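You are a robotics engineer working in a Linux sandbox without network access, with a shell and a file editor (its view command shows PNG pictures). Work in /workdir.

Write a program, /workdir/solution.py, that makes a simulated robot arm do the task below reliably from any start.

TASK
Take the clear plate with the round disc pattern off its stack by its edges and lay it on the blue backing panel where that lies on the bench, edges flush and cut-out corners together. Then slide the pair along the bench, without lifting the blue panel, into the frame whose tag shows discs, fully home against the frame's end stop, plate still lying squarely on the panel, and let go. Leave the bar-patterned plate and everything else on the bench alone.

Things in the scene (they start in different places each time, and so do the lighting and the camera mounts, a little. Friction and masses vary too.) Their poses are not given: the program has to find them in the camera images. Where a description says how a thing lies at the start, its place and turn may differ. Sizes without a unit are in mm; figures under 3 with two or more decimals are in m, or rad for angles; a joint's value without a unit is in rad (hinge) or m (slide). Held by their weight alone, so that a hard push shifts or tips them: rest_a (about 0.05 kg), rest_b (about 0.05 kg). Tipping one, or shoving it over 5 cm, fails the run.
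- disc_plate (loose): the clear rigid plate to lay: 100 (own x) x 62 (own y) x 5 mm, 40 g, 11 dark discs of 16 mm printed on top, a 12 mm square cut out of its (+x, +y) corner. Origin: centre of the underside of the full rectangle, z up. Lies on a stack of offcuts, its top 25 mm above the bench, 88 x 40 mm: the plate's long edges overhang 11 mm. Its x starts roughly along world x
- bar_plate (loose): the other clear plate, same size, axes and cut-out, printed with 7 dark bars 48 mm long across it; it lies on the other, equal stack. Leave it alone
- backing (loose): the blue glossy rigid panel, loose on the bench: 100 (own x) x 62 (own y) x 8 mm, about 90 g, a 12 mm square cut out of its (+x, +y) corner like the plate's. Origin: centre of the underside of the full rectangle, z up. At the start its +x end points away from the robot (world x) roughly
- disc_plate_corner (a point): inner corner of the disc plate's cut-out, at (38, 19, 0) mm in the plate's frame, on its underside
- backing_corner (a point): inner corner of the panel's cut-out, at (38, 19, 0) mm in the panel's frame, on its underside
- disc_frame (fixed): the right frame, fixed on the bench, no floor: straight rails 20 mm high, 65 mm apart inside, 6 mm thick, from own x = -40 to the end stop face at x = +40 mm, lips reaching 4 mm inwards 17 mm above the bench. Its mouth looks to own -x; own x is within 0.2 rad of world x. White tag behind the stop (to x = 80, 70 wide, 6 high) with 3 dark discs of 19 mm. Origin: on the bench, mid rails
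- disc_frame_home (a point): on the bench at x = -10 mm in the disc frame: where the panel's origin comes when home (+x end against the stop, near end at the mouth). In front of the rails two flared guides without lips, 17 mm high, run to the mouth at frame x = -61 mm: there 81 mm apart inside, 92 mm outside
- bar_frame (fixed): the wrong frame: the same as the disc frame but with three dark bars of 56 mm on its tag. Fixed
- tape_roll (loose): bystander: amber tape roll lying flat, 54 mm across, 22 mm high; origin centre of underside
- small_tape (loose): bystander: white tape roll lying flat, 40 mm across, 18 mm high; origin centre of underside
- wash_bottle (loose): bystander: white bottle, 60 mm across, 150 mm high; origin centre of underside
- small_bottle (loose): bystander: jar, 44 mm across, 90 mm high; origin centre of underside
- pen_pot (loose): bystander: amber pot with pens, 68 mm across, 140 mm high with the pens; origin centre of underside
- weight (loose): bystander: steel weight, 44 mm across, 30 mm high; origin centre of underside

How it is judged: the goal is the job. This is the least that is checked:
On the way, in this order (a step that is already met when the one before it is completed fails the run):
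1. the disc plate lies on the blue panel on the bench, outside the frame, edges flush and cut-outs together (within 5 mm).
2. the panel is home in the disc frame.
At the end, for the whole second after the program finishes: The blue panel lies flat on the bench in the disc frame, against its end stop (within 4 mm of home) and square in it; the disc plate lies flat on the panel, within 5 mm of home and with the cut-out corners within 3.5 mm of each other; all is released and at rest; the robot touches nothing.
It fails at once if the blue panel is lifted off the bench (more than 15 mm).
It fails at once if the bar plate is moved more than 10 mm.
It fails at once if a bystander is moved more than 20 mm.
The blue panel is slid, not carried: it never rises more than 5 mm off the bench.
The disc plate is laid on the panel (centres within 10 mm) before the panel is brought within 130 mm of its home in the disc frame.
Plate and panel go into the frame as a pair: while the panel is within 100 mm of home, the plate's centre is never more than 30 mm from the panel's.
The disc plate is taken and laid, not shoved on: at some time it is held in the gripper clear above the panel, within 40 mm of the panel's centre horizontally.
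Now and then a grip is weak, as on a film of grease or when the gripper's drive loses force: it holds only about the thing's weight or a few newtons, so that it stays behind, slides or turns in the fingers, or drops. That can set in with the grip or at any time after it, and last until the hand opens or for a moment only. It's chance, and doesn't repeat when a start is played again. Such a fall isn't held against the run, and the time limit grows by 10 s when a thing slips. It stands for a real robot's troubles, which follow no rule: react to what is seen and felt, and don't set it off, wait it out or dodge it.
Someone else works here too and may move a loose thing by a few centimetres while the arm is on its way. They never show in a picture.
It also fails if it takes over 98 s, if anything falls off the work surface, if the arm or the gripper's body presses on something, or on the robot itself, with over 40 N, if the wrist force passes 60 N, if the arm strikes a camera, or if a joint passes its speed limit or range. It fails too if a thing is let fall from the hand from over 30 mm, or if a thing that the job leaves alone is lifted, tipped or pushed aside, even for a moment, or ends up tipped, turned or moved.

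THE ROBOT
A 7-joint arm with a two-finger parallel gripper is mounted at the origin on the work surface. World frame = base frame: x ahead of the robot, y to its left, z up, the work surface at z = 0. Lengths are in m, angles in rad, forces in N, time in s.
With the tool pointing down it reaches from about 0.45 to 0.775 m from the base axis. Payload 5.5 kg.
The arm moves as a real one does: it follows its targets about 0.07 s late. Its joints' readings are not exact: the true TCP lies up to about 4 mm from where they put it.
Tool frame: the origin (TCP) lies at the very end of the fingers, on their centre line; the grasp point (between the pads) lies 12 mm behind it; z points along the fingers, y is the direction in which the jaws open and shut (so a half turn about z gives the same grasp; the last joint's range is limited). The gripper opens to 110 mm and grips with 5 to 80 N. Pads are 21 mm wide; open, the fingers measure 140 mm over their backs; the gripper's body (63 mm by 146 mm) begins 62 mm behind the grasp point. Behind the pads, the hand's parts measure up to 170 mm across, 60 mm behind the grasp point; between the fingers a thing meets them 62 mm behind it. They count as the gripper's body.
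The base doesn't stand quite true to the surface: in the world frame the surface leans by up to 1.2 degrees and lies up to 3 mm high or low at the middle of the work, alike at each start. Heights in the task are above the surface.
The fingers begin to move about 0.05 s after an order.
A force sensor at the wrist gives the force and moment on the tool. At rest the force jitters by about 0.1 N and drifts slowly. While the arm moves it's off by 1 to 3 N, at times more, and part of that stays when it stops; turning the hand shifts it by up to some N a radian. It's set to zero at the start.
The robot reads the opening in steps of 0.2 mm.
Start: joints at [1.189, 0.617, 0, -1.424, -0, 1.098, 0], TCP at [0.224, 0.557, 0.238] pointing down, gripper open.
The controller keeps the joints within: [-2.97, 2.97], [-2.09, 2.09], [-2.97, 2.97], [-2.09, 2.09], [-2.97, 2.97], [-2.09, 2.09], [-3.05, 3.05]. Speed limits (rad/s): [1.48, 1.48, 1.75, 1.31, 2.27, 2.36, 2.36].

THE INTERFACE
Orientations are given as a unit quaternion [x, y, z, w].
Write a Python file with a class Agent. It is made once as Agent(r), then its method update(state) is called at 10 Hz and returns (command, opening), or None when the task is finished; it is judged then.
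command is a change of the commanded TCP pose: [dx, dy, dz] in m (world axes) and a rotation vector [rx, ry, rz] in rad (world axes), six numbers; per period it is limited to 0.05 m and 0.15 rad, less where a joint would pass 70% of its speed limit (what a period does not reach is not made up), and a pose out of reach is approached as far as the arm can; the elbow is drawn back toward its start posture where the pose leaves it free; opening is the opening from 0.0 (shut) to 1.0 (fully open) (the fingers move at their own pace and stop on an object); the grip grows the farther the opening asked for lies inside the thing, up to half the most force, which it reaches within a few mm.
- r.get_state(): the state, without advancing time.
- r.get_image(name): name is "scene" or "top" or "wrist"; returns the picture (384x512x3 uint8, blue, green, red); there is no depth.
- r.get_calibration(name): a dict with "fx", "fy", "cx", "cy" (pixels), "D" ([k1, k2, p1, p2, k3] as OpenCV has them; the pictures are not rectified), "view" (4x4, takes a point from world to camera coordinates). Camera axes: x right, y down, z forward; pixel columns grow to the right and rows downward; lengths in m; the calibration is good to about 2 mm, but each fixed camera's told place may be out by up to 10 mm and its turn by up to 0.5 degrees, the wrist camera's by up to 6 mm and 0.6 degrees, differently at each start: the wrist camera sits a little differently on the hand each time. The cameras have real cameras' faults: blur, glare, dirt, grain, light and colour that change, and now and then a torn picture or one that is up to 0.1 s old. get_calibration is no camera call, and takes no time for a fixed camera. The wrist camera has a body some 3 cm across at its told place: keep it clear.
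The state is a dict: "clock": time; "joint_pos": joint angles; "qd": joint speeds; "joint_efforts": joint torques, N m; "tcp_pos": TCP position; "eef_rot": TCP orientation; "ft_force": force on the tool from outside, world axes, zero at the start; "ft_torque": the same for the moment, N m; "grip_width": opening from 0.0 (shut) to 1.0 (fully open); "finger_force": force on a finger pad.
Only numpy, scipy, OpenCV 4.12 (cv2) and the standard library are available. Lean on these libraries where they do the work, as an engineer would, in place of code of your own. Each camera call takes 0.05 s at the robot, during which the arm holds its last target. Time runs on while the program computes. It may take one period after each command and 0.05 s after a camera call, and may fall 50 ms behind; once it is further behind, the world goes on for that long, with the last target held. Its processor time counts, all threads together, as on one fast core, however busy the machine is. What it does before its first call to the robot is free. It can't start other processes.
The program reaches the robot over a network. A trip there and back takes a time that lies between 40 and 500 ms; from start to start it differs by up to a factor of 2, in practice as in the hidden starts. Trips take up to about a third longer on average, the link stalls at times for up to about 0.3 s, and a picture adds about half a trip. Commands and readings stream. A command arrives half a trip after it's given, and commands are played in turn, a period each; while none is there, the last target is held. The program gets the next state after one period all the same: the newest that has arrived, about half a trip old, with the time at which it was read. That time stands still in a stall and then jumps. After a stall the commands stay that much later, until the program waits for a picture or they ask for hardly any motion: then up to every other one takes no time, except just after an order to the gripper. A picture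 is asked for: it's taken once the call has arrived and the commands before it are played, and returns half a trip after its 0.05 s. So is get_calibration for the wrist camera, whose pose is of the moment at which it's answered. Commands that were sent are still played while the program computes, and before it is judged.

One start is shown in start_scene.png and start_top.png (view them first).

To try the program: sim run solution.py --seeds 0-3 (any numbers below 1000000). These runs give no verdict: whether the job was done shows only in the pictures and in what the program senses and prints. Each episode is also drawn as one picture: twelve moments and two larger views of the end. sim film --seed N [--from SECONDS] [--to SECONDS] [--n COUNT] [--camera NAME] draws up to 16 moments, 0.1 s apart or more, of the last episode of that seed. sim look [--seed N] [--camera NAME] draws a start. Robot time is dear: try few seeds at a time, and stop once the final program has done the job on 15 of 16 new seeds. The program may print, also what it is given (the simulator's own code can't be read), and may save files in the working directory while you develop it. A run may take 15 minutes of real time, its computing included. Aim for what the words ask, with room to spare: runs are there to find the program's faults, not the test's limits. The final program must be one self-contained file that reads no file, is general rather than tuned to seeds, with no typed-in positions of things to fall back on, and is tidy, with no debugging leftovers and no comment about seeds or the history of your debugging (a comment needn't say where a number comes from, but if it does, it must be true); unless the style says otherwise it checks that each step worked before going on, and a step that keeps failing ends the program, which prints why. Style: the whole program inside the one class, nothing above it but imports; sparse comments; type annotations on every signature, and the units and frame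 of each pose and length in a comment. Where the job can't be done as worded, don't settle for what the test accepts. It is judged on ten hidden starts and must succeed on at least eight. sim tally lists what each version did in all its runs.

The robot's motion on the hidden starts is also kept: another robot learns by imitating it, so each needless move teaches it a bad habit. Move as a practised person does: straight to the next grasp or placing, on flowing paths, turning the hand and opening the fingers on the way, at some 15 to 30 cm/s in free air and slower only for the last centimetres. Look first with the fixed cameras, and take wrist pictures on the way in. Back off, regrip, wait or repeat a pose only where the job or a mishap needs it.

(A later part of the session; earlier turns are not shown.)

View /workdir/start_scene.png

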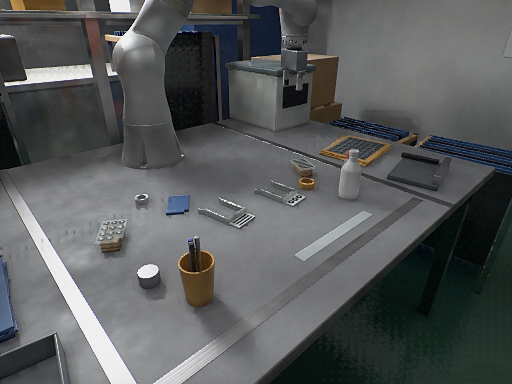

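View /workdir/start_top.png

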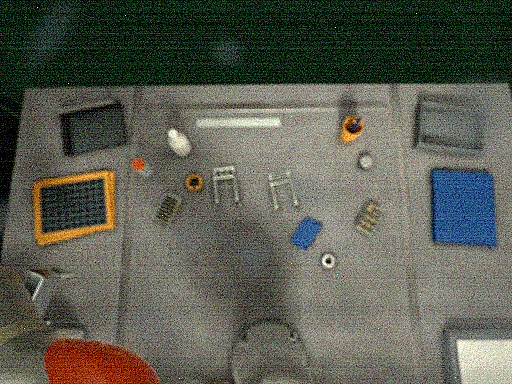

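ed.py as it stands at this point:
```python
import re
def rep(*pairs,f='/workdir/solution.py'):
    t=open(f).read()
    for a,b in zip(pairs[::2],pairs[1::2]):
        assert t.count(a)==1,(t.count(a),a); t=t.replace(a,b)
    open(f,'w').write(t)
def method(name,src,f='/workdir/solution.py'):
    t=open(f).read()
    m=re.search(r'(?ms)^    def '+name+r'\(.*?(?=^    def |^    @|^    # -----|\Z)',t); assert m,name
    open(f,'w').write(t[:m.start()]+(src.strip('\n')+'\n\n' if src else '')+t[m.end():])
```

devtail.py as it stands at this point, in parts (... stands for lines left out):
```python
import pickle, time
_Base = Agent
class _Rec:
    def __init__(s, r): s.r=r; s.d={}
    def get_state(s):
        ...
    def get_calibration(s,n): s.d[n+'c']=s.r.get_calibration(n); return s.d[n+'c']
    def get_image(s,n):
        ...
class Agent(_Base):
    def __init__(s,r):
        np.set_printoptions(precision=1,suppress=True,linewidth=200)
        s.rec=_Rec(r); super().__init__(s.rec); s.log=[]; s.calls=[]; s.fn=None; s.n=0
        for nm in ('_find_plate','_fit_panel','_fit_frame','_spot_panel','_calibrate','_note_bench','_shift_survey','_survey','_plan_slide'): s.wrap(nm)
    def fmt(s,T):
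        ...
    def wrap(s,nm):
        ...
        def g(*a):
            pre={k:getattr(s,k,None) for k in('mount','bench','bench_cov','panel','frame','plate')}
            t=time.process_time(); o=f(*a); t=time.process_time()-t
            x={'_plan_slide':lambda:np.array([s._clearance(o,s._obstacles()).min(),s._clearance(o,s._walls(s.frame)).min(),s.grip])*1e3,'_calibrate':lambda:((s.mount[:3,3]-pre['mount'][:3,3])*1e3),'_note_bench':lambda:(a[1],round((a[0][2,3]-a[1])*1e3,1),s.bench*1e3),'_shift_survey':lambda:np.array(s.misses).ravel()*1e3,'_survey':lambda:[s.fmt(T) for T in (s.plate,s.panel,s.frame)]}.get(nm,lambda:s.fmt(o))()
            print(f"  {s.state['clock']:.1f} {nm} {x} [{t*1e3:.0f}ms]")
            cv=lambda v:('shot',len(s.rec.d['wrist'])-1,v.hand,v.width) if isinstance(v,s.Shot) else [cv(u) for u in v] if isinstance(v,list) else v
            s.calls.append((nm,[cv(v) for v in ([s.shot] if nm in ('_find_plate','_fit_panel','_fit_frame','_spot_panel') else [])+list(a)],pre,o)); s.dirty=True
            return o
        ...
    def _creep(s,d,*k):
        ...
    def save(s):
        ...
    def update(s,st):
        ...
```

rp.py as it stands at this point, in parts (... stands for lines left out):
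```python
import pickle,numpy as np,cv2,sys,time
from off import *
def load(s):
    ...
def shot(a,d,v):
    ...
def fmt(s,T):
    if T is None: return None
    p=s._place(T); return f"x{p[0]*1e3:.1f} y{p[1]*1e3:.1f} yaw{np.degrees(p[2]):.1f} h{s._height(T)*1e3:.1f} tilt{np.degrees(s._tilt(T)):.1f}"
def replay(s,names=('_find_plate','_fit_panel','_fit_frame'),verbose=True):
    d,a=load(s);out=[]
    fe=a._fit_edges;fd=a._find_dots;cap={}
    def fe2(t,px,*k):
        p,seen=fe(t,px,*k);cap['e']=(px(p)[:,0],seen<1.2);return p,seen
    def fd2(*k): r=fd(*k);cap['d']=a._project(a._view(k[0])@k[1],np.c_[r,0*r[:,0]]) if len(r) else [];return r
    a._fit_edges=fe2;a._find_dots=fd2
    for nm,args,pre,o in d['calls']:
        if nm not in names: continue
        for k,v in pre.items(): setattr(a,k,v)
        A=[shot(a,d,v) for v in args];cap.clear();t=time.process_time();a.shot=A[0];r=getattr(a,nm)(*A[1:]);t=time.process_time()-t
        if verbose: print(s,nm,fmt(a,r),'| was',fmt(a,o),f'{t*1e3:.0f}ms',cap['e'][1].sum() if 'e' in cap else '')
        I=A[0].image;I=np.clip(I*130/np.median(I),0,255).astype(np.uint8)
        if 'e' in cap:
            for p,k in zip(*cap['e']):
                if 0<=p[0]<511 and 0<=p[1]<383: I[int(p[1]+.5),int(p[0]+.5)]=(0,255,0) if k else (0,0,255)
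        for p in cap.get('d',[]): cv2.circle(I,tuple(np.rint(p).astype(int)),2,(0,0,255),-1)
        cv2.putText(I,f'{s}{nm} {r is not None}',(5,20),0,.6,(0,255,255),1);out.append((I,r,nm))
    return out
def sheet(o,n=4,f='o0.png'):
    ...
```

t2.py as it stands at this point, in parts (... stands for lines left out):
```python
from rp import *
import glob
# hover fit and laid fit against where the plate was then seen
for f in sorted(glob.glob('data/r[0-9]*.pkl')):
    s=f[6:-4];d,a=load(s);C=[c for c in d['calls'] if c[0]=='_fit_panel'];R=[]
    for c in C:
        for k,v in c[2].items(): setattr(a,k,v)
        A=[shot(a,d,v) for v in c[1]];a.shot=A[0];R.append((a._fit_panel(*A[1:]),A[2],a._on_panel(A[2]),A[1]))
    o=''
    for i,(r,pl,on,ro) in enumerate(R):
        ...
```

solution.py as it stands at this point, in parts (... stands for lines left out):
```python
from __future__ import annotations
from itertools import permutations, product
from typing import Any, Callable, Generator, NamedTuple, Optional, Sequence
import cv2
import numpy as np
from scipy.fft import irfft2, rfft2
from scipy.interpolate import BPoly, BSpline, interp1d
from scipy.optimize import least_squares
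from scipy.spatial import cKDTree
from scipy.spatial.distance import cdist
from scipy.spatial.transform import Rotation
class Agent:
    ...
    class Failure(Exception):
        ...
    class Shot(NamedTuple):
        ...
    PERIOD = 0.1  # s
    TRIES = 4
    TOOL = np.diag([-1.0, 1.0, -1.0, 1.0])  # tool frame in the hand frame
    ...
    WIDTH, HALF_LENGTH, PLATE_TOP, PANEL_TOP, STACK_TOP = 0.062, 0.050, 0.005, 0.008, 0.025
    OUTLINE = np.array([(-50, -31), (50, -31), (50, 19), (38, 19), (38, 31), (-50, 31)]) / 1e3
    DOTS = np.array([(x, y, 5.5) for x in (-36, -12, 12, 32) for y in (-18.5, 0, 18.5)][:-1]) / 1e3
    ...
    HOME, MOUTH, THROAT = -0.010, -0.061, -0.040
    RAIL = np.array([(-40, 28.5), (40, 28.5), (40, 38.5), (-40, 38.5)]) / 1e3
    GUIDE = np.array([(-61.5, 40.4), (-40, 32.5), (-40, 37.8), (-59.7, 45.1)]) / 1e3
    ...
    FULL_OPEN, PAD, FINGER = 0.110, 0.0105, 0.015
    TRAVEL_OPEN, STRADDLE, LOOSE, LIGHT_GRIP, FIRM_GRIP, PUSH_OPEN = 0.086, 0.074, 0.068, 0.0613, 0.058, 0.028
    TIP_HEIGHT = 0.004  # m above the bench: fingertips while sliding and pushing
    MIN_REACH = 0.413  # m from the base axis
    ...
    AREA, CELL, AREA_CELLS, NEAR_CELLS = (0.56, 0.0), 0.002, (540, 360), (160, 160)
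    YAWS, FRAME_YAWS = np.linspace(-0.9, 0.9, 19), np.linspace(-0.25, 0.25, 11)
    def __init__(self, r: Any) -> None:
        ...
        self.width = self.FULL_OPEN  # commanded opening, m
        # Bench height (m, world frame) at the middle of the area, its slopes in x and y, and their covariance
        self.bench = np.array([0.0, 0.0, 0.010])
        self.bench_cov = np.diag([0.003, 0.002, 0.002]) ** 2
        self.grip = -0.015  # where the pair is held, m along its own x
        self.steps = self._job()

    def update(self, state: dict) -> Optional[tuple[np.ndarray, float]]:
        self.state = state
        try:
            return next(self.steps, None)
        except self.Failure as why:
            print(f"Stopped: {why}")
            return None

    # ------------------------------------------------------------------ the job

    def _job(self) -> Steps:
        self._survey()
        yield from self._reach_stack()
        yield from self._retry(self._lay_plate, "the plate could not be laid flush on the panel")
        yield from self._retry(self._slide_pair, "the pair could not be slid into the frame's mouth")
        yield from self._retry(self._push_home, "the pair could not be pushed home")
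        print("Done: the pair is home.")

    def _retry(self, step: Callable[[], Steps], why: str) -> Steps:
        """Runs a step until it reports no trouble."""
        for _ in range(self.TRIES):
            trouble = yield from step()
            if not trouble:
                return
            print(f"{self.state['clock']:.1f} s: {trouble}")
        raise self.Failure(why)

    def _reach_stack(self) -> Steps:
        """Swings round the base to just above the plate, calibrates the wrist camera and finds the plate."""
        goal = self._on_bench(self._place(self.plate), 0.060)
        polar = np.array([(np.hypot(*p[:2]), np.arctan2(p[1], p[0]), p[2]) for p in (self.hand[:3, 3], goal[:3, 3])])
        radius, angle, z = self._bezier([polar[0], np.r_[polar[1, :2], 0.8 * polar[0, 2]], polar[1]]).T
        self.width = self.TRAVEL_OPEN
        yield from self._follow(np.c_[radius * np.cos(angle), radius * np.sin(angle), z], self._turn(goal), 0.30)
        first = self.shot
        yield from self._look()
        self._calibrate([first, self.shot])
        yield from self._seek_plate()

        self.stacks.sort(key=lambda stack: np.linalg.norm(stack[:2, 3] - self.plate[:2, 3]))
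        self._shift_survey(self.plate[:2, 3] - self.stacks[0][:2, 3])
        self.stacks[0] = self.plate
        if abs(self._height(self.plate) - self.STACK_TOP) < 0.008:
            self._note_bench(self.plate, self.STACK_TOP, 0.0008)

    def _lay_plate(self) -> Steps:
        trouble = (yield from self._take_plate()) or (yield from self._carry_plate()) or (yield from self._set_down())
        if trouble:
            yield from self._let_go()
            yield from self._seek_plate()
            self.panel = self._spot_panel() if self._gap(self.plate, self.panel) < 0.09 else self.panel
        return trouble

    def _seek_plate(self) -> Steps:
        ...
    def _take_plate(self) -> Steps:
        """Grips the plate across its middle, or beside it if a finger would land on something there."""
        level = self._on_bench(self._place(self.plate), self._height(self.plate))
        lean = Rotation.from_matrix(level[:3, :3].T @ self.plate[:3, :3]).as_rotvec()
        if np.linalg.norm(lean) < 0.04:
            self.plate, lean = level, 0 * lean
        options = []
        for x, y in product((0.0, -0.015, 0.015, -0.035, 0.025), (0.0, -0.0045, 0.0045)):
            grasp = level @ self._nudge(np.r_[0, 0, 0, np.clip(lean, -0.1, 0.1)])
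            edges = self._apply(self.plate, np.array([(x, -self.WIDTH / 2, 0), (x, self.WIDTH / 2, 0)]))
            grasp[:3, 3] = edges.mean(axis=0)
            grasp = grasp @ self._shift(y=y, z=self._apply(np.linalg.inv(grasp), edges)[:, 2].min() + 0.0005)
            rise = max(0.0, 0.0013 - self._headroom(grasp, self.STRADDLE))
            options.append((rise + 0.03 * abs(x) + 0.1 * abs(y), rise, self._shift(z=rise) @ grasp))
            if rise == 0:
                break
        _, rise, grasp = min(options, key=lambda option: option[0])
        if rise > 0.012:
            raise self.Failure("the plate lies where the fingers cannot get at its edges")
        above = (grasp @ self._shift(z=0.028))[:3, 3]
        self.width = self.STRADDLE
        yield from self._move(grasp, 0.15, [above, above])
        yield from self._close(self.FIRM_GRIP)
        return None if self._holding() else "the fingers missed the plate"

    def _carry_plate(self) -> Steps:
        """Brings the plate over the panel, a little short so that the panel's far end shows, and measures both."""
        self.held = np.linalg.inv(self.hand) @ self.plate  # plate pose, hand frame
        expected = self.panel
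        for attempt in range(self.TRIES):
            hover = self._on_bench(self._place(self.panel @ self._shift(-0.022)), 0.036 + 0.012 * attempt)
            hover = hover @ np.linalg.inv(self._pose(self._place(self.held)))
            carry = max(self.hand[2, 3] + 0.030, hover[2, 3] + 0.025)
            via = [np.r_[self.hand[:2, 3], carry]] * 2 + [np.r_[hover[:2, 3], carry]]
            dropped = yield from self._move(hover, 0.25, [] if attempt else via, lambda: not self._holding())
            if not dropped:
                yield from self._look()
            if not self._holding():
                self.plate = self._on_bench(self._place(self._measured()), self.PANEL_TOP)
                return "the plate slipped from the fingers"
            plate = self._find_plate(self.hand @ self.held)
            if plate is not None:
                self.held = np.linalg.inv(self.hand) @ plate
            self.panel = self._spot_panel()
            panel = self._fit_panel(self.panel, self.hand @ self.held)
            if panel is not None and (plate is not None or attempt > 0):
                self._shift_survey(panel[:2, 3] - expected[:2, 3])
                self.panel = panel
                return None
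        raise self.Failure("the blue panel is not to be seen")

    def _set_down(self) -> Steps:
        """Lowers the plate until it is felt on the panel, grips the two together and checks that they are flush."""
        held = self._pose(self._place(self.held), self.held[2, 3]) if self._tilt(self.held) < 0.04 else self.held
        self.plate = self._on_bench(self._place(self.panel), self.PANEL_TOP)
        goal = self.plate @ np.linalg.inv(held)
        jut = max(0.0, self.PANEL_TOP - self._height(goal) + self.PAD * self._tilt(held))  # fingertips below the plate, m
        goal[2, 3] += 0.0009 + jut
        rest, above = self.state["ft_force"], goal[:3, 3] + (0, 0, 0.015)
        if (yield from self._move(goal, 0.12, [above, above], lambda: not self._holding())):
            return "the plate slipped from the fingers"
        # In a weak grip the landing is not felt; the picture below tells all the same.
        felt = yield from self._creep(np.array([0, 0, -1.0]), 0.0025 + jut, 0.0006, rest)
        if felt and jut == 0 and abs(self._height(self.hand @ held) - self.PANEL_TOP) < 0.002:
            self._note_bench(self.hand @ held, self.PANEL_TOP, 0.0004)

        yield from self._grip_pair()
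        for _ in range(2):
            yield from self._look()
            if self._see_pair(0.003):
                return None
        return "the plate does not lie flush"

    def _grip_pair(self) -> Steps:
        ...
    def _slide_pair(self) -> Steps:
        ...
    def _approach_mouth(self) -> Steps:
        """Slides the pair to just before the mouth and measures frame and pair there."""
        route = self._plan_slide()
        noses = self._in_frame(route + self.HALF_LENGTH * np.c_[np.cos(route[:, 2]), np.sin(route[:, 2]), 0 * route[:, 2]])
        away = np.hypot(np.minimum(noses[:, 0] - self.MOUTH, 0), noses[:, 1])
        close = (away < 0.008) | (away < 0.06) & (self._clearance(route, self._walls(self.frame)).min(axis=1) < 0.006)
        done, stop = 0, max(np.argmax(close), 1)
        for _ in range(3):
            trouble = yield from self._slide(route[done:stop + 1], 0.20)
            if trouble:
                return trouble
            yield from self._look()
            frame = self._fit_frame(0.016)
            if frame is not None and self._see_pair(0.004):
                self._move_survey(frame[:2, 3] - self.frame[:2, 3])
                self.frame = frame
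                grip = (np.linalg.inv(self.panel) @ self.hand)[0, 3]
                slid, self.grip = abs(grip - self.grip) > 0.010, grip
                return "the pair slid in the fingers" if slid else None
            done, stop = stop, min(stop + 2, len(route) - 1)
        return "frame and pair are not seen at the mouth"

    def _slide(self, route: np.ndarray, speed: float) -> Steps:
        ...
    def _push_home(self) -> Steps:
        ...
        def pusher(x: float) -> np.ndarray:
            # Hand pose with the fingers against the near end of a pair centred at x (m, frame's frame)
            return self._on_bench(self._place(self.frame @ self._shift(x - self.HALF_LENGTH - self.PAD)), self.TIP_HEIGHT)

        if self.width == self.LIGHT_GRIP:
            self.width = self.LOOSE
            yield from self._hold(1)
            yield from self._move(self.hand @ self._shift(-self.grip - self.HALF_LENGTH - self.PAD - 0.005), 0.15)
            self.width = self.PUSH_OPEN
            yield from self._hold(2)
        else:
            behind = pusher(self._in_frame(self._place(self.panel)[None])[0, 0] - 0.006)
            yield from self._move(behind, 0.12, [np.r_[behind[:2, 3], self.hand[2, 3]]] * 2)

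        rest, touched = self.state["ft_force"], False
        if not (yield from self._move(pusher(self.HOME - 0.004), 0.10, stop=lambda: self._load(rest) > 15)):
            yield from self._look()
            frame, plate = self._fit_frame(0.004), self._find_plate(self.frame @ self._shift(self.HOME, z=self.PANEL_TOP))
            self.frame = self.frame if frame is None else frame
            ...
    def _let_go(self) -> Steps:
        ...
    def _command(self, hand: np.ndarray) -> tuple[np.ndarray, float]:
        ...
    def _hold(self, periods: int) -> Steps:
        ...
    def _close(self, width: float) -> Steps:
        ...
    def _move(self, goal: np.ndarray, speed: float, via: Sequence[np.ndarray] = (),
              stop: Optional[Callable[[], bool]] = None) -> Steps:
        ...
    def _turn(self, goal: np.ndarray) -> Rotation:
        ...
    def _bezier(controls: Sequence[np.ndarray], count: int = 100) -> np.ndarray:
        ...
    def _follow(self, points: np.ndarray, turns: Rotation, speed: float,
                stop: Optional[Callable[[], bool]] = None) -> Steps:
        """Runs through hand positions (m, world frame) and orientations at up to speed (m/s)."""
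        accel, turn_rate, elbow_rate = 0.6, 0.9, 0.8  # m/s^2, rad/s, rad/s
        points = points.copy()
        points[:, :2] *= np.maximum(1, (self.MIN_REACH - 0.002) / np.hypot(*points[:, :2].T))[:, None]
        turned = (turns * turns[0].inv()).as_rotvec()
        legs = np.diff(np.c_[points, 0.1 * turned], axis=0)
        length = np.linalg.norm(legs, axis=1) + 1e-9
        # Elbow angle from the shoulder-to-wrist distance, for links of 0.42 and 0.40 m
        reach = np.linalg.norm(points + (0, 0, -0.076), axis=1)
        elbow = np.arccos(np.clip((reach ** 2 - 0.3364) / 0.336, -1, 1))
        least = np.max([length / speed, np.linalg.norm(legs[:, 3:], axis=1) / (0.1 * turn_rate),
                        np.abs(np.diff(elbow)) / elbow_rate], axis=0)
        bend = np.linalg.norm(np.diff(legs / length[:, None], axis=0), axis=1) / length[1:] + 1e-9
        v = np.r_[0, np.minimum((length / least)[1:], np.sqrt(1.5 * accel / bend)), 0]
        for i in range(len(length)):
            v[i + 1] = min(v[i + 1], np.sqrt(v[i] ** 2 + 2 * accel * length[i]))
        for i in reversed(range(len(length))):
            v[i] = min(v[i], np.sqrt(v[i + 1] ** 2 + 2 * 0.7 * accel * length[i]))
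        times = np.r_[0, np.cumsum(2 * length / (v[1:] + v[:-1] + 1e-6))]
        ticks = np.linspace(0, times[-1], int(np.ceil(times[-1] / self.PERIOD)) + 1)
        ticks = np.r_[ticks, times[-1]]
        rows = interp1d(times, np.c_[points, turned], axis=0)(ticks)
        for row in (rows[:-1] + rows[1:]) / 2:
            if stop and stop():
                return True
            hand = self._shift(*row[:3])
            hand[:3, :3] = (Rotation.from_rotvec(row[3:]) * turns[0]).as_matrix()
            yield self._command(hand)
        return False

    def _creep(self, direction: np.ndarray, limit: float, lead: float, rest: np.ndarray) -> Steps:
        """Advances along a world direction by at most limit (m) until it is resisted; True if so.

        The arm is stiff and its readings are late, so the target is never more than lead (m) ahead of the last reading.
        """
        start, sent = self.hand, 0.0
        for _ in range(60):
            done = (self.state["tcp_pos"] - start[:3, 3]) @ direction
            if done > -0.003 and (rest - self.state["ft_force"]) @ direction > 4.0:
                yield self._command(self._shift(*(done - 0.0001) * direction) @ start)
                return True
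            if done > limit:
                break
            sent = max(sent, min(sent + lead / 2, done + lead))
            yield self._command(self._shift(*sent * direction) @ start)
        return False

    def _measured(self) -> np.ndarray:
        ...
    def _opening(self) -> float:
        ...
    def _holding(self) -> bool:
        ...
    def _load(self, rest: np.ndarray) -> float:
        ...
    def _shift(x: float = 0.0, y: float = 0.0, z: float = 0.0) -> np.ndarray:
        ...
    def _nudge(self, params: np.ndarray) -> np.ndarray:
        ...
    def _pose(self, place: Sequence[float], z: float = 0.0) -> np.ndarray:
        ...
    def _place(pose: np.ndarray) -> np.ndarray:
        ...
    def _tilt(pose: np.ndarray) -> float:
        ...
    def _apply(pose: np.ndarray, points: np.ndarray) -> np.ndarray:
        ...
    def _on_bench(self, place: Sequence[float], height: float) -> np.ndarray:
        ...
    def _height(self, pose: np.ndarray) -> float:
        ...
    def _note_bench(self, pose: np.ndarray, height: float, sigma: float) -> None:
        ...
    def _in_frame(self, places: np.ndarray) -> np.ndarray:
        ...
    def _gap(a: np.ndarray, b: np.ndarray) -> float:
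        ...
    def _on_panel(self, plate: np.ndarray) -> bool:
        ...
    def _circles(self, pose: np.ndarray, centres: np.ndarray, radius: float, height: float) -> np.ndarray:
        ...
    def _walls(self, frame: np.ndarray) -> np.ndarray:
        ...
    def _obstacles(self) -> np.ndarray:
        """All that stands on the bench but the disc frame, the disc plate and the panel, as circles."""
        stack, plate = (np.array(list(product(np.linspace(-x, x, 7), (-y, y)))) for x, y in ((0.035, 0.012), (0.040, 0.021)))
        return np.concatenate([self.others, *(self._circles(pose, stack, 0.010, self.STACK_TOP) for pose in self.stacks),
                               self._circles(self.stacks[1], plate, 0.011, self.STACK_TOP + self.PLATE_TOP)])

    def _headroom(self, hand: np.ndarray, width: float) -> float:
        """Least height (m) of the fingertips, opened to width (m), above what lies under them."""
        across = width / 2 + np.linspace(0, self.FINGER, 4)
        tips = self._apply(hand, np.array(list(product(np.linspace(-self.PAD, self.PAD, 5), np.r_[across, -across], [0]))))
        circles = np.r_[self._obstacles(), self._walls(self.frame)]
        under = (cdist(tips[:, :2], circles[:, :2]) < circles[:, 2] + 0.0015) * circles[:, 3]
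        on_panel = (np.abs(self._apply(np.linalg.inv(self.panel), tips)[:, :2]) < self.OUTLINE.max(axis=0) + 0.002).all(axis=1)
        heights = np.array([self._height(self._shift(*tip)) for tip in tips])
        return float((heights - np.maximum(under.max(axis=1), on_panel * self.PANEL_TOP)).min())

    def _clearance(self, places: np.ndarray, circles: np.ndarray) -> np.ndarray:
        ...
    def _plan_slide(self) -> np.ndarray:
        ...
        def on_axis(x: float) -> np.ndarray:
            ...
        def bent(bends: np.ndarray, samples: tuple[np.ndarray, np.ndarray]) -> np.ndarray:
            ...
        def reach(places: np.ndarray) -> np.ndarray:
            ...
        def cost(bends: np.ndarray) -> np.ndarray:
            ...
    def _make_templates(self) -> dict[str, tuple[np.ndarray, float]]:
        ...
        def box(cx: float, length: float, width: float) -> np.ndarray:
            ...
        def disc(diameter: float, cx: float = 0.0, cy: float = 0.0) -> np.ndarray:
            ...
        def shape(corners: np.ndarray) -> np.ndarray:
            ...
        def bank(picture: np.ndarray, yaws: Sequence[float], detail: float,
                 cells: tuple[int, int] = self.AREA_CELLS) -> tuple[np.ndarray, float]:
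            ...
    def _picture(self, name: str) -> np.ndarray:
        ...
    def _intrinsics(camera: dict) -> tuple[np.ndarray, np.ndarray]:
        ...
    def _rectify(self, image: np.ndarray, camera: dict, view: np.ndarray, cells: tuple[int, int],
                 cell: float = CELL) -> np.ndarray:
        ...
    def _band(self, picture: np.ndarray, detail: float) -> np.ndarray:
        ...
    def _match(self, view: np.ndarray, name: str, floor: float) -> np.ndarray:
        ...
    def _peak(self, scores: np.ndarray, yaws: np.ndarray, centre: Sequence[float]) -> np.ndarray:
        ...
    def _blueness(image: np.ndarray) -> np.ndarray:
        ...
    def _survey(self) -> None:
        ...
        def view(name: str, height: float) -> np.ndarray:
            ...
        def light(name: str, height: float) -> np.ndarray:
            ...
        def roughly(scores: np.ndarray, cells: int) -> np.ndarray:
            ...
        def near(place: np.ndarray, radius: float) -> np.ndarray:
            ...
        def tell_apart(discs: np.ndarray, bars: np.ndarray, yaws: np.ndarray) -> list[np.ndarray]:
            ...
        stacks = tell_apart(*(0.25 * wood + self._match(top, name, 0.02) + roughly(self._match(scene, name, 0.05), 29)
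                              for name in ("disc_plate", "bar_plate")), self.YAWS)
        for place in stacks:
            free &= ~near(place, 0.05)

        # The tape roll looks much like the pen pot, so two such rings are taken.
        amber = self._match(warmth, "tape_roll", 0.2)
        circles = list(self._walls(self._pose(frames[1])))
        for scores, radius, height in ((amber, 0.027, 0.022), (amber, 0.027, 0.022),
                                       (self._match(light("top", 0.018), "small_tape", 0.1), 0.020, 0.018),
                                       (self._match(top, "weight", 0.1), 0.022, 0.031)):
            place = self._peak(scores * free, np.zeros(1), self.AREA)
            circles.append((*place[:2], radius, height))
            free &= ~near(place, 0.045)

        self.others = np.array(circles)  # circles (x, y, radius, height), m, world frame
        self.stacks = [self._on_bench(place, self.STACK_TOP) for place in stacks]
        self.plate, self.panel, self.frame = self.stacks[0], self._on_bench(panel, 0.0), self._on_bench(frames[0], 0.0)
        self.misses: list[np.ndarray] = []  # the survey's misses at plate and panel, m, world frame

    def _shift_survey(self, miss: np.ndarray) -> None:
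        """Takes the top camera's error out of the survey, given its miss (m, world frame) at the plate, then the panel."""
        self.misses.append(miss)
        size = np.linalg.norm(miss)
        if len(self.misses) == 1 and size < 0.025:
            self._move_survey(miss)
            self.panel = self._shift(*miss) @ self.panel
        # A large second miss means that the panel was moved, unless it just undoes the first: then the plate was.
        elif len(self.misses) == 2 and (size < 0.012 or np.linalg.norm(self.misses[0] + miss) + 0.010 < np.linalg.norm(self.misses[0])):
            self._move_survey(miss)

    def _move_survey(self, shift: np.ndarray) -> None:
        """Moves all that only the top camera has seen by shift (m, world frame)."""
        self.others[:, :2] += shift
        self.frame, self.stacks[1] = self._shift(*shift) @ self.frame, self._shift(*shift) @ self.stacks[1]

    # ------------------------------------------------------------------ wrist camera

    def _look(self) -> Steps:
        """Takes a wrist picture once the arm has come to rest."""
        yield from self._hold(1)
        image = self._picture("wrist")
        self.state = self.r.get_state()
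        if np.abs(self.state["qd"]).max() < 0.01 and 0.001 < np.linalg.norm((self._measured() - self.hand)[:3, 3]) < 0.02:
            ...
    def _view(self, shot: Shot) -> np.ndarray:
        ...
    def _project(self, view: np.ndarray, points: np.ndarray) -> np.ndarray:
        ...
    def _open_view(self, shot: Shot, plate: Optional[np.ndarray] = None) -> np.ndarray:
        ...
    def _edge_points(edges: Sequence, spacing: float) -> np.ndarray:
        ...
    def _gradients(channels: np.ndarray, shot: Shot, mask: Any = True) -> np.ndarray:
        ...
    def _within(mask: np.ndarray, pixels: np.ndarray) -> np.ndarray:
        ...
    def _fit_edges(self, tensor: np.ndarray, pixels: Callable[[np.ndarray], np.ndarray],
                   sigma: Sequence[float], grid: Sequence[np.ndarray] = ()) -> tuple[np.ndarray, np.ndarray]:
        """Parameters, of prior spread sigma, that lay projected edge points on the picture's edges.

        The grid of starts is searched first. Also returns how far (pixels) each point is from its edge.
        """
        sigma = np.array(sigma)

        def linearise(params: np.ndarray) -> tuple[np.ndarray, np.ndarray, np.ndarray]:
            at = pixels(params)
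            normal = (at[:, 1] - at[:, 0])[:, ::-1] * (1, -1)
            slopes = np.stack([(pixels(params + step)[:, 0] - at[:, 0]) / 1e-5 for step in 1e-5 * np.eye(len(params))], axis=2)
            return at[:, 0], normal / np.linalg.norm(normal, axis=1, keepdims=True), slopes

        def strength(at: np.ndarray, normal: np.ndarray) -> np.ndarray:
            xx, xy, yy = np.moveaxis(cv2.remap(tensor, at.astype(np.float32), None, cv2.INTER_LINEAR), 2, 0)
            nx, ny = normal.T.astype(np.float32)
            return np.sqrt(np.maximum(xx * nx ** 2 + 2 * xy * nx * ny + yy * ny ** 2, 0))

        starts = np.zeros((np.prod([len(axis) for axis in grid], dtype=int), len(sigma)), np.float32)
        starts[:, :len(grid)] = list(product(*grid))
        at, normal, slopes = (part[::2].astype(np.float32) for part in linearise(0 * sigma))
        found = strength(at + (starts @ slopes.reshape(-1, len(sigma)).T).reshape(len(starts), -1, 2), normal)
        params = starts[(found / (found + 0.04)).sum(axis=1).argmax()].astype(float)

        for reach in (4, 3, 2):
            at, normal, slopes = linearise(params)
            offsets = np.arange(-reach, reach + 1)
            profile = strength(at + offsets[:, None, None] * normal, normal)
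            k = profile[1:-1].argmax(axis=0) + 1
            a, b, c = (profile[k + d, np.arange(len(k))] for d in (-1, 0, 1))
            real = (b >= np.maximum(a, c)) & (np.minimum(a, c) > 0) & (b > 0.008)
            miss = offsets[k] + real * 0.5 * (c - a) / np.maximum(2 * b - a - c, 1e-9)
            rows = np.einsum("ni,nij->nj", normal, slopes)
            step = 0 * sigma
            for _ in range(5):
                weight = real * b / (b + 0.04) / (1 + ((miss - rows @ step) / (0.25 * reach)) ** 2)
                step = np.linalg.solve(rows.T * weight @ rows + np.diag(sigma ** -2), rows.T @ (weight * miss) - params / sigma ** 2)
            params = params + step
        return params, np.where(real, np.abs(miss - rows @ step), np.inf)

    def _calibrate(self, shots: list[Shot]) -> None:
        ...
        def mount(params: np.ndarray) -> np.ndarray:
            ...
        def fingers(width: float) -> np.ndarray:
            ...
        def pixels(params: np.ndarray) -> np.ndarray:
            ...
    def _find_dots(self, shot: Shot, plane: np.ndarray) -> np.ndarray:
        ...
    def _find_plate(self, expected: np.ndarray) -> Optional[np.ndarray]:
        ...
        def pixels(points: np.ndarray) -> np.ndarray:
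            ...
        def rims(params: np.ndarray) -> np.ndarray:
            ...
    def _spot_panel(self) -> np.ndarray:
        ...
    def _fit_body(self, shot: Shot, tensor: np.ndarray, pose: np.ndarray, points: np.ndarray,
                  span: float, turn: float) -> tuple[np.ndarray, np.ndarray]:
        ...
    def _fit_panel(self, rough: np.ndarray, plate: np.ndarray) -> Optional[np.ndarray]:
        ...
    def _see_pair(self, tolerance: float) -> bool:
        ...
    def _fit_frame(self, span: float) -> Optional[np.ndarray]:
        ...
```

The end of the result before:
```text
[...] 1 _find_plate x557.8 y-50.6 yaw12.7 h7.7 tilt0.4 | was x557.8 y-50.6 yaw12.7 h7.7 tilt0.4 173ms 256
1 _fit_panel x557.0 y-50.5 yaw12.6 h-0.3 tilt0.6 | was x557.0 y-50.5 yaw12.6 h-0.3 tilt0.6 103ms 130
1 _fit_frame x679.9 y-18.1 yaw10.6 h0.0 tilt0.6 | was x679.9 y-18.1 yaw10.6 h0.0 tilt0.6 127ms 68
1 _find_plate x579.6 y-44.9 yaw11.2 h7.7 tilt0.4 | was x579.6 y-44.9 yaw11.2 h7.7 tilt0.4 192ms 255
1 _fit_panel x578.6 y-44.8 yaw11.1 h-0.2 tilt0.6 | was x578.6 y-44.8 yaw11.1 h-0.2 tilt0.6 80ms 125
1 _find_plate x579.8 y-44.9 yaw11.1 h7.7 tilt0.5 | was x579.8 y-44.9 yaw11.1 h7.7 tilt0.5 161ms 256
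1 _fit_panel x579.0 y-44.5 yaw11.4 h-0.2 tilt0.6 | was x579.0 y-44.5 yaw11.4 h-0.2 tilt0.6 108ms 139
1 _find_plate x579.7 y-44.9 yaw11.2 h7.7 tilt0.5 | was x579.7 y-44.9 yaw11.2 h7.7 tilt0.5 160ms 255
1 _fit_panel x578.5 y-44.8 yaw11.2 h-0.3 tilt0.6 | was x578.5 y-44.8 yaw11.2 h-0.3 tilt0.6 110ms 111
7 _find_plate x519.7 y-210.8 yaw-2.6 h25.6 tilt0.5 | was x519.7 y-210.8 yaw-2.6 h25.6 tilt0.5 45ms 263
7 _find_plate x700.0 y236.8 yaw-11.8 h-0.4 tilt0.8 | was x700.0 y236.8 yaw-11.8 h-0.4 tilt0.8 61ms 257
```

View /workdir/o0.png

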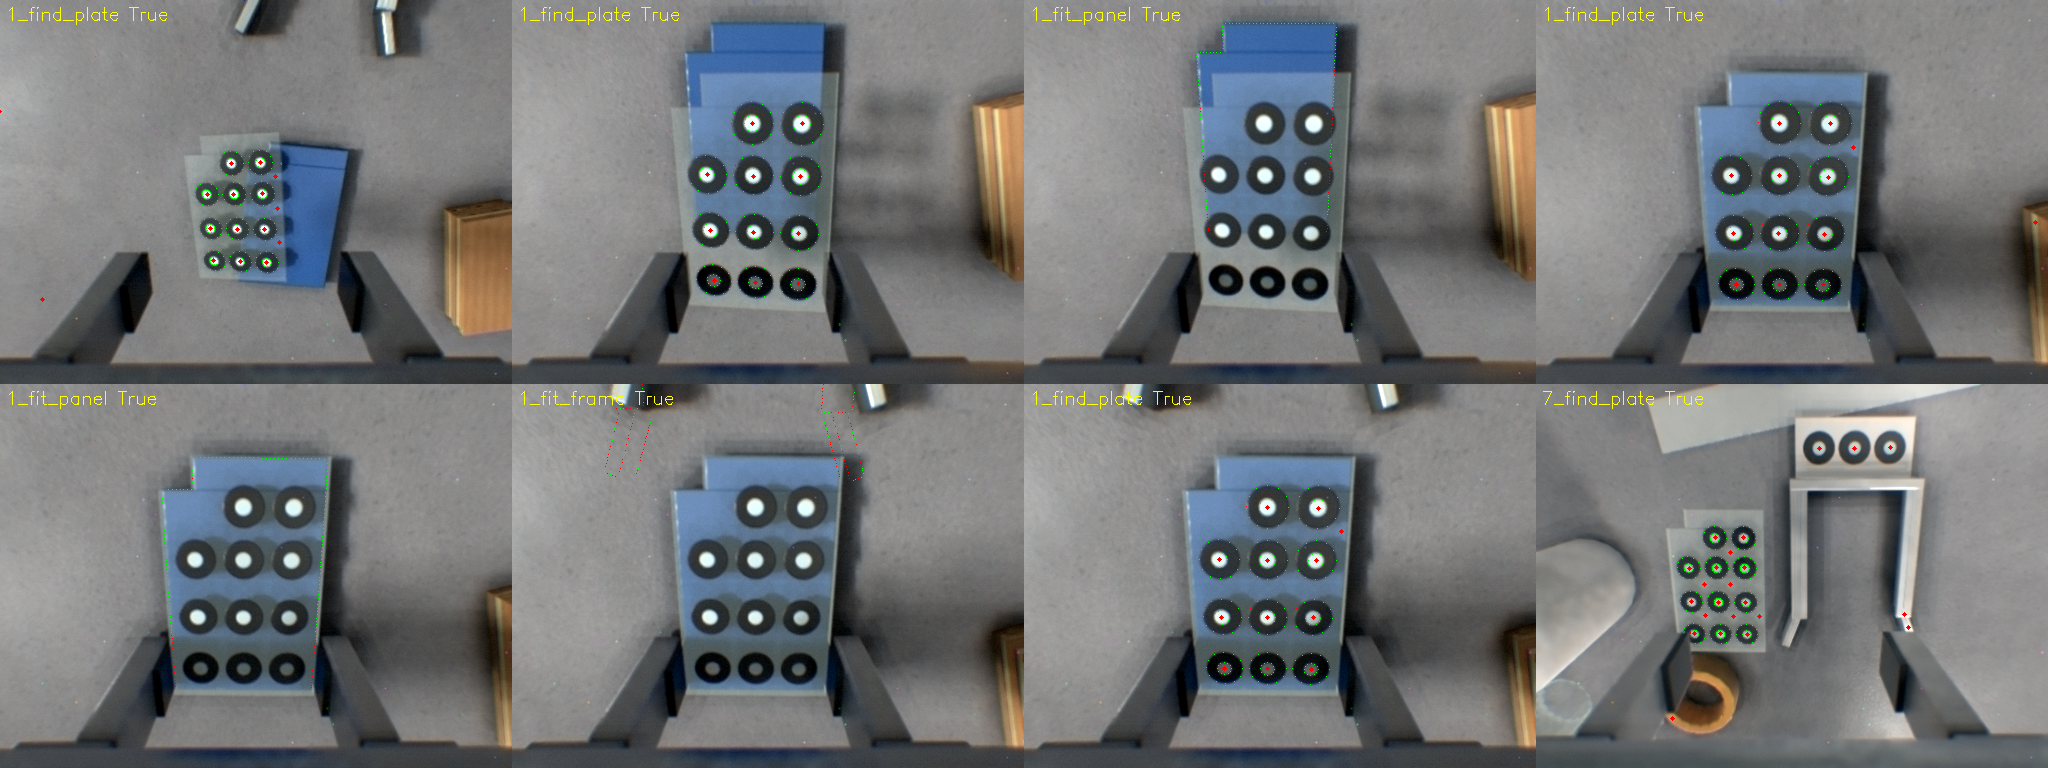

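```bash
cd /workdir; python3 - <<'E'
from ed import *
rep("2 * length / (v[1:] + v[:-1] + 1e-6)","2 * length / np.maximum(v[1:] + v[:-1], np.minimum(np.sqrt(accel * length), length / least))",
"(done - 0.0001) * direction","(done - 0.0005) * direction",
"(0.0, -0.015, 0.015, -0.035, 0.025)","(0.0, -0.02, 0.02, -0.04, 0.04)","if rise > 0.012","if rise > 0.005",
"circles[:, 2] + 0.0015) * circles[:, 3]","circles[:, 2] + 0.002) * circles[:, 3]",
"""        held = self._pose(self._place(self.held), self.held[2, 3]) if self._tilt(self.held) < 0.04 else self.held
        self.plate = self._on_bench(self._place(self.panel), self.PANEL_TOP)
        goal = self.plate @ np.linalg.inv(held)
        jut = max(0.0, self.PANEL_TOP - self._height(goal) + self.PAD * self._tilt(held))  # fingertips below the plate, m
        goal[2, 3] += 0.0009 + jut
""","""        yaw, pitch, roll = Rotation.from_matrix(self.held[:3, :3]).as_euler("ZYX") * (1, *[self._tilt(self.held) > 0.04] * 2)
        held = self._pose((*self.held[:2, 3], yaw), self.held[2, 3]) @ self._nudge(np.array([0, 0, 0, 0, pitch, 0]))
        self.plate = self._on_bench(self._place(self.panel), self.PANEL_TOP)
        goal = self.plate @ np.linalg.inv(held)
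        # How far (m) a fingertip or the lower edge of a plate gripped askew juts below
        jut = max(self.PANEL_TOP - self._height(goal) + self.PAD * abs(pitch), abs(roll) * self.WIDTH / 2)
        goal[2, 3] += 0.0009 + jut
""","if felt and jut == 0 and","if felt and jut < 0.0003 and",
"""            self.panel = self._spot_panel() if self._gap(self.plate, self.panel) < 0.09 else self.panel
        return trouble
""","""            # The fingers need room beside the plate, so measure what it has come to lie near.
            if self._gap(self.plate, self.panel) < 0.10:
                self.panel = self._spot_panel()
            near = min(self.frame, self.bar_frame, key=lambda frame: self._gap(frame, self.plate))
            seen = self._fit_frame(near, 0.012) if self._gap(near, self.plate) < 0.14 else None
            if seen is not None:
                self._move_survey(seen[:2, 3] - near[:2, 3])
        return trouble
""",
"        expected = self.panel\n","",
"self._shift_survey(panel[:2, 3] - expected[:2, 3])\n","self._anchor_survey(panel)\n",
"""        self._shift_survey(self.plate[:2, 3] - self.stacks[0][:2, 3])
""","""        miss = self.plate[:2, 3] - self.stacks[0][:2, 3]
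        if np.linalg.norm(miss) < 0.025:  # no more than the top camera can be out
            self._move_survey(miss)
            self.panel = self.panel_spot
""",
"self._fit_frame(0.016)","self._fit_frame(self.frame, 0.016)",
"""            frame, plate = self._fit_frame(0.004), self._find_plate(self.frame @ self._shift(self.HOME, z=self.PANEL_TOP))
""","""            frame = self._fit_frame(self.frame, 0.004)
            plate = self._find_plate(self.frame @ self._shift(self.HOME, z=self.PANEL_TOP))
""",
"            done, stop = stop, min(stop + 2, len(route) - 1)\n","            done, stop = stop, stop + np.argmax(np.linalg.norm(noses[stop:, :2] - noses[stop, :2], axis=1) > 0.006)\n",
"done, stop = 0, max(np.argmax(close), 1)","done, stop = 0, np.argmax(close)",
"trouble = yield from self._slide(route[done:stop + 1], 0.20)","trouble = (yield from self._slide(route[done:stop + 1], 0.20)) if stop > done else None",
"""        circles = list(self._walls(self._pose(frames[1])))""","        circles = []",
"""        self.plate, self.panel, self.frame = self.stacks[0], self._on_bench(panel, 0.0), self._on_bench(frames[0], 0.0)
        self.misses: list[np.ndarray] = []  # the survey's misses at plate and panel, m, world frame
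""","""        self.frame, self.bar_frame = (self._on_bench(place, 0.0) for place in frames)
        self.plate = self.stacks[0]
        self.panel = self.panel_spot = self._on_bench(panel, 0.0)
        self.survey_shift = np.zeros(2)  # m, world frame
""",
"np.concatenate([self.others, *(self._circles(pose, stack, 0.010, self.STACK_TOP) for pose in self.stacks),","np.concatenate([self.others, self._walls(self.bar_frame),\n                               *(self._circles(pose, stack, 0.010, self.STACK_TOP) for pose in self.stacks),",
)
method('_shift_survey','''
    def _anchor_survey(self, panel: np.ndarray) -> None:
        """Ties the survey to the panel's measured pose, unless the panel has been moved since."""
        miss = panel[:2, 3] - self.panel_spot[:2, 3]
        # A large miss that merely undoes the shift taken at the plate means that it was the plate that was moved.
        undoes = np.linalg.norm(self.survey_shift + miss) + 0.010 < np.linalg.norm(self.survey_shift) < 0.025
        if np.linalg.norm(miss) < 0.012 or undoes:
            self._move_survey(miss)
''')
method('_move_survey','''
    def _move_survey(self, shift: np.ndarray) -> None:
        """Moves what the top camera saw by shift (m, world frame), to take out that camera's error."""
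        self.survey_shift = self.survey_shift + shift
        self.others[:, :2] += shift
        self.frame, self.bar_frame, self.panel_spot, self.stacks[1] = (
            self._shift(*shift) @ pose for pose in (self.frame, self.bar_frame, self.panel_spot, self.stacks[1]))
''')
method('_fit_frame','''
    def _fit_frame(self, rough: np.ndarray, span: float) -> Optional[np.ndarray]:
        """A frame's pose from the edges of its rails and guides, given one that is out by up to span (m)."""
        rail, guide, foot = (np.insert(part, 2, z, axis=1) for part, z in ((self.RAIL, 0.020), (self.GUIDE, 0.017), (self.GUIDE, 0)))
        edges = np.array([rail[[0, 1]], rail[[2, 3]], rail[[3, 0]], guide[[0, 1]], guide[[2, 3]], guide[[3, 0]], foot[[0, 1]]])
        points = self._edge_points(np.r_[edges, edges * (1, -1, 1)], 0.001) - (self.THROAT, 0, 0)
        shot, throat = self.shot, self._on_bench(self._place(rough @ self._shift(self.THROAT)), 0.0)
        points = points[self._project(self._view(shot) @ throat, points[:, 0] - (span, 0, 0))[:, 1] > 0]
        if len(points) < 40:
            return None
        mask = self._open_view(shot)
        pose, misses = self._fit_body(shot, self._gradients(shot.image, shot, mask), throat, points, span, 0.02)
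        visible = self._within(mask, self._project(self._view(shot) @ pose, points[:, 0]))
        for side in (points[:, 0, 1] > 0, points[:, 0, 1] < 0):
            self.dbg.append(((misses[side] < 1).sum(), (visible & side).sum()))  # DBG
            if (misses[side] < 1).sum() < max(20, 0.4 * (visible & side).sum()):
                return None
        return pose @ self._shift(-self.THROAT)
''')
rep("& (b > 0.008)","& (b > faint)","        sigma = np.array(sigma)\n","        sigma, power = np.array(sigma), tensor[::4, ::4, 0] + tensor[::4, ::4, 2]\n        faint = max(0.008, 2 * np.sqrt(np.median(power)))\n")
rep("'_shift_survey','_survey'","'_move_survey','_survey'","'_shift_survey':lambda:np.array(s.misses).ravel()*1e3","'_move_survey':lambda:a[0]*1e3",f='devtail.py')
rep("a.shot=A[0];r=","a.shot=A[0];a.dbg=[];A=A[:1]+[a.frame]+A[1:] if nm=='_fit_frame' and len(A)==2 else A;r=",f='rp.py')
E
cat > t3.py <<'E'
from rp import *
import glob
rng=np.random.default_rng(0)
for f in sorted(glob.glob('data/r[0-9]*.pkl')):
    s=f[6:-4];d,a=load(s);C=[c for c in d['calls'] if c[0]=='_fit_frame']
    if not C: continue
    c=C[0];ref=C[-1][3]
    for k,v in c[2].items(): setattr(a,k,v)
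    a.shot=shot(a,d,c[1][0]);o=''
    for dx,dy in((0,0),(-.012,.01),(.012,-.01),(-.026,0),(0,.025),(.03,0)):
        a.dbg=[];r=a._fit_frame(ref@a._shift(dx,dy),.016);o+=' | '+('None' if r is None else '%.1f %.1f %.1f'%tuple(a._place(np.linalg.inv(ref)@r)*[1e3,1e3,57.3]))+' '+' '.join('%d/%d'%x for x in a.dbg)
    print(s,o)
E
python3 t3.py; python3 t2.py | grep -c None
```

```text
0  | 0.4 -0.1 -0.1 70/96 75/94 | 0.4 -0.1 -0.1 71/96 75/94 | 0.4 -0.1 -0.1 71/96 75/94 | None 37/178 | None 44/117 | None 12/64
1  | None 8/108 | None 22/141 | None 8/91 | None 24/170 | None 5/112 | None 15/43
10  | 0.4 0.2 0.0 70/96 59/96 | 0.4 0.3 0.0 70/96 58/96 | 0.4 0.2 0.0 70/96 59/96 | None 41/182 | None 26/114 | None 24/64
100  | 0.4 0.1 -0.2 77/92 45/96 | 0.4 0.1 -0.2 77/92 45/96 | 0.4 0.1 -0.2 77/92 45/96 | None 42/179 | None 27/110 | None 14/59
101  | 0.2 0.3 -0.1 72/90 63/94 | 0.3 0.3 -0.1 72/90 63/94 | 0.2 0.3 -0.1 72/90 63/94 | None 46/175 | None 22/106 | None 19/57
102  | 0.1 0.2 -0.0 117/125 98/124 | 0.1 0.2 -0.0 117/125 98/124 | 0.1 0.2 -0.0 117/125 98/124 | None 86/198 63/198 | None 42/160 | 14.5 -0.1 -0.4 41/96 47/96
103  | 0.1 0.0 0.0 72/113 78/88 | None 43/170 | 0.1 0.0 0.0 72/113 78/88 | None 52/197 | None 46/141 | None 21/84
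11  | 0.3 0.4 0.3 74/96 83/98 | 0.3 0.4 0.3 74/96 83/98 | 0.3 0.4 0.3 74/96 83/98 | None 50/179 | None 19/130 | None 15/63
16  | 0.1 0.1 0.2 78/103 72/87 | 0.1 0.1 0.2 78/103 72/87 | 0.1 0.1 0.2 78/103 72/87 | None 36/189 | None 20/110 | None 14/77
2  | 0.4 0.3 0.2 68/95 70/96 | 0.4 0.3 0.2 67/95 70/96 | 0.4 0.3 0.2 67/95 70/96 | None 55/182 | None 26/124 | None 19/62
3  | 0.5 0.6 0.3 54/108 97/108 | 0.5 0.6 0.3 54/108 97/108 | 0.5 0.6 0.3 54/108 97/108 | None 50/186 | None 37/136 | None 21/82
35  | 0.2 0.1 -0.0 74/98 94/130 | 0.2 0.1 -0.0 74/98 94/130 | 0.2 0.1 -0.0 74/98 94/130 | None 51/181 | None 40/96 35/127 | None 13/66
4  | 1.5 0.5 0.4 76/100 75/98 | 1.5 0.5 0.4 76/100 75/98 | 1.5 0.5 0.4 76/100 75/98 | None 57/186 | None 32/130 | None 19/68
43  | 0.2 0.0 0.0 93/140 90/142 | 0.2 0.0 0.0 93/140 90/142 | 0.2 0.0 0.0 93/140 90/142 | -37.0 -0.0 -0.1 93/188 82/192 | None 61/174 | None 53/110 38/112
5  | 0.5 -0.2 0.2 54/74 52/74 | 0.5 -0.1 0.3 53/74 51/74 | 0.6 -0.1 0.3 53/74 51/74 | None 19/160 | None 17/88 | None 13/31
8  | 0.2 0.0 -0.0 85/99 89/113 | 0.2 0.0 -0.0 85/99 89/113 | 0.2 0.0 -0.0 85/99 89/113 | None 51/171 | None 24/99 | None 21/64
9  | 0.4 0.3 0.5 65/84 53/81 | 0.4 0.4 0.5 64/84 53/81 | 0.4 0.4 0.5 64/84 53/81 | None 30/170 | None 26/101 | None 16/43
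1
```

```bash
cd /workdir; python3 - <<'E'
from ed import *
rep("""        for side in (points[:, 0, 1] > 0, points[:, 0, 1] < 0):
            self.dbg.append(((misses[side] < 1).sum(), (visible & side).sum()))  # DBG
            if (misses[side] < 1).sum() < max(20, 0.4 * (visible & side).sum()):
                return None
        return pose @ self._shift(-self.THROAT)
""","""        found = [((misses < 1) & (side * points[:, 0, 1] > 0)).sum() for side in (-1, 1)]
        return pose @ self._shift(-self.THROAT) if min(found) >= 20 and sum(found) > 0.53 * visible.sum() else None
""")
method('update','''
    def update(self, state: dict) -> Optional[tuple[np.ndarray, float]]:
        self.state = state
        return next(self.steps, None)
''')
method('_job','''
    def _job(self) -> Steps:
        try:
            self._survey()
            yield from self._reach_stack()
            yield from self._retry(self._lay_plate, "the plate could not be laid flush on the panel")
            yield from self._retry(self._slide_pair, "the pair could not be slid into the frame's mouth")
            yield from self._retry(self._push_home, "the pair could not be pushed home")
            print("Done: the pair is home.")
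        except self.Failure as why:
            print(f"Stopped: {why}")
            if self.width == self.LIGHT_GRIP:
                yield from self._let_go()
''')
t=open('solution.py').read();open('solution.py','w').write(''.join(l for l in t.splitlines(True) if '# DBG' not in l))
import pickle
M={round(float(pickle.load(open(f'/workdir/data/s{s}.pkl','rb'))['topc']['view'][0,3]),5):m for s,m in((1,1),(7,3),(28,5),(2,1))}
open('/workdir/inj.py','a').write(f'MODES={M}\n')
E
bash goi.sh 1,7,28,2 | grep -v -E "_note|_plan|_calib|drawn|_fit_panel" | cut -c1-130
```

```text
seed 1: ran (24.66 s, 0.9 s of it while the program computed)
  peaks (forces smoothed over 0.04 s; joint_speed as a share of its limit): {'wrist_N': 13.03, 'joint_speed': 0.33}
  printed:
      0.0 _survey ['x537.9 y-177.0 yaw28.2 h25.0 tilt0.6', 'x526.8 y-40.7 yaw12.8 h0.0 tilt0.6', 'x691.0 y-3.9 yaw10.8 h0.0 tilt0.
      5.5 _find_plate x543.7 y-196.7 yaw28.0 h25.7 tilt0.4 [40ms]
      5.5 _move_survey [  5.8 -19.7] [0ms]
    mode 1
      10.6 _find_plate x533.7 y-19.6 yaw22.5 h6.7 tilt10.6 [43ms]
      10.6 _spot_panel x538.2 y-56.3 yaw13.3 h0.0 tilt0.6 [8ms]
    10.6 s: injected drop
      13.5 _find_plate x517.0 y-61.3 yaw13.8 h37.3 tilt4.9 [45ms]
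      13.5 _spot_panel x538.7 y-55.1 yaw12.1 h0.0 tilt0.6 [6ms]
      13.5 _move_survey [4.9 5.3] [0ms]
      14.3-15.5 creep True went 1.02
      16.6 _find_plate x537.6 y-54.9 yaw13.5 h7.7 tilt0.5 [45ms]
      17.8 _fit_frame x704.3 y-18.6 yaw10.6 h-0.2 tilt0.6 [34ms]
      17.8 _find_plate x584.9 y-40.8 yaw11.0 h7.7 tilt0.4 [40ms]
      17.8 _move_survey [ 2.6 -0.4] [0ms]
      21.1 _fit_frame x704.5 y-18.7 yaw10.7 h-0.2 tilt0.6 [27ms]
      21.1 _find_plate x690.9 y-20.9 yaw11.0 h7.6 tilt0.1 [44ms]
      21.5-22.2 creep True went 0.07
      23.3 _find_plate x694.3 y-20.4 yaw10.9 h7.6 tilt0.3 [50ms]
    Done: the pair is home.
seed 7: ran (12.8 s, 0.28 s of it while the program computed)
  peaks (forces smoothed over 0.04 s; joint_speed as a share of its limit): {'wrist_N': 2.99, 'joint_speed': 0.42}
  printed:
      0.0 _survey ['x521.5 y-206.8 yaw-3.1 h25.0 tilt0.6', 'x435.4 y27.3 yaw-14.0 h0.0 tilt0.6', 'x700.4 y146.7 yaw-11.1 h0.0 tilt
      5.5 _find_plate x519.7 y-210.8 yaw-2.6 h25.6 tilt0.5 [48ms]
      5.5 _move_survey [-1.8 -3.9] [0ms]
    mode 3
      11.4 _find_plate x699.7 y235.2 yaw-9.5 h-0.5 tilt0.9 [54ms]
      11.4 _fit_frame x705.4 y146.7 yaw-10.4 h-0.2 tilt0.6 [32ms]
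      11.4 _move_survey [6.8 3.9] [4ms]
    11.4 s: injected drop
    Stopped: the plate lies where the fingers cannot get at its edges
seed 28: ran (21.83 s, 0.78 s of it while the program computed)
  peaks (forces smoothed over 0.04 s; joint_speed as a share of its limit): {'wrist_N': 14.29, 'joint_speed': 0.55}
  printed:
      0.0 _survey ['x602.9 y290.5 yaw-32.8 h25.0 tilt0.6', 'x482.6 y103.4 yaw4.9 h0.0 tilt0.6', 'x643.3 y76.2 yaw-9.0 h0.0 tilt0.6
      4.4 _find_plate x612.0 y281.2 yaw-32.1 h25.6 tilt0.5 [44ms]
      4.4 _move_survey [ 9.1 -9.3] [0ms]
    mode 5
      7.6 _find_plate x469.5 y92.1 yaw4.9 h35.3 tilt0.8 [41ms]
      7.6 _spot_panel x491.2 y90.9 yaw5.9 h0.0 tilt0.6 [8ms]
      7.6 _move_survey [-2.1 -2.5] [0ms]
      8.3-9.1 creep True went 0.60
      10.1 _find_plate x489.7 y91.6 yaw4.1 h7.6 tilt0.6 [39ms]
      11.2 _fit_frame x650.7 y63.8 yaw-9.6 h0.1 tilt0.6 [35ms]
      11.2 _find_plate x504.3 y86.4 yaw-4.7 h7.4 tilt0.5 [44ms]
      11.2 _move_survey [ 0.4 -0.6] [0ms]
      12.6 _spot_panel x505.7 y85.0 yaw-4.6 h0.0 tilt0.6 [5ms]
      12.6 _find_plate x504.9 y86.5 yaw-4.7 h7.6 tilt0.6 [48ms]
      14.1 _find_plate x504.4 y86.6 yaw-4.7 h7.7 tilt0.6 [40ms]
    14.1 s: the pair slid in the fingers
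      15.0 _fit_frame x650.8 y63.8 yaw-9.7 h0.1 tilt0.6 [48ms]
      15.0 _find_plate x533.6 y83.3 yaw-8.9 h7.6 tilt0.6 [44ms]
      15.0 _move_survey [ 0.1 -0.1] [0ms]
      18.2 _fit_frame x650.5 y63.9 yaw-9.3 h0.1 tilt0.6 [23ms]
      18.2 _find_plate x637.6 y66.2 yaw-9.6 h8.3 tilt0.6 [43ms]
      18.5-19.4 creep True went 0.87
      20.5 _find_plate x641.6 y65.4 yaw-9.6 h8.3 tilt0.7 [42ms]
    Done: the pair is home.
seed 2: ran (23.87 s, 0.82 s of it while the program computed)
  peaks (forces smoothed over 0.04 s; joint_speed as a share of its limit): {'wrist_N': 15.54, 'joint_speed': 0.4}; upsets: ['back
  printed:
      0.0 _survey ['x363.9 y267.9 yaw5.1 h25.0 tilt0.6', 'x433.3 y82.0 yaw-1.9 h0.0 tilt0.6', 'x703.2 y-166.4 yaw-3.7 h0.0 tilt0.6
      4.0 _find_plate x353.2 y262.3 yaw5.6 h25.7 tilt0.8 [46ms]
      4.0 _move_survey [-10.7  -5.5] [0ms]
    mode 1
      9.1 _find_plate x433.8 y112.3 yaw4.4 h6.3 tilt9.8 [45ms]
      9.1 _spot_panel x442.6 y70.6 yaw-2.6 h0.0 tilt0.6 [8ms]
    9.1 s: injected drop
      12.0 _find_plate x420.4 y71.2 yaw-2.6 h35.4 tilt4.2 [37ms]
      12.0 _spot_panel x443.0 y72.0 yaw-3.1 h0.0 tilt0.6 [6ms]
      12.7-13.6 creep True went 0.77
      14.6 _find_plate x441.3 y71.2 yaw-1.5 h7.9 tilt0.6 [43ms]
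      16.8 _fit_frame x697.2 y-169.3 yaw-4.1 h0.1 tilt0.6 [49ms]
      16.8 _find_plate x575.5 y-161.3 yaw-3.7 h8.0 tilt0.4 [44ms]
      16.8 _move_survey [4.7 2.6] [0ms]
      20.3 _fit_frame x696.8 y-169.5 yaw-4.3 h0.2 tilt0.6 [27ms]
      20.3 _find_plate x683.9 y-168.6 yaw-4.2 h8.2 tilt0.3 [44ms]
      20.6-21.5 creep True went 1.03
      22.5 _find_plate x687.6 y-169.1 yaw-4.2 h8.2 tilt0.0 [46ms]
    Done: the pair is home.
4 run
```

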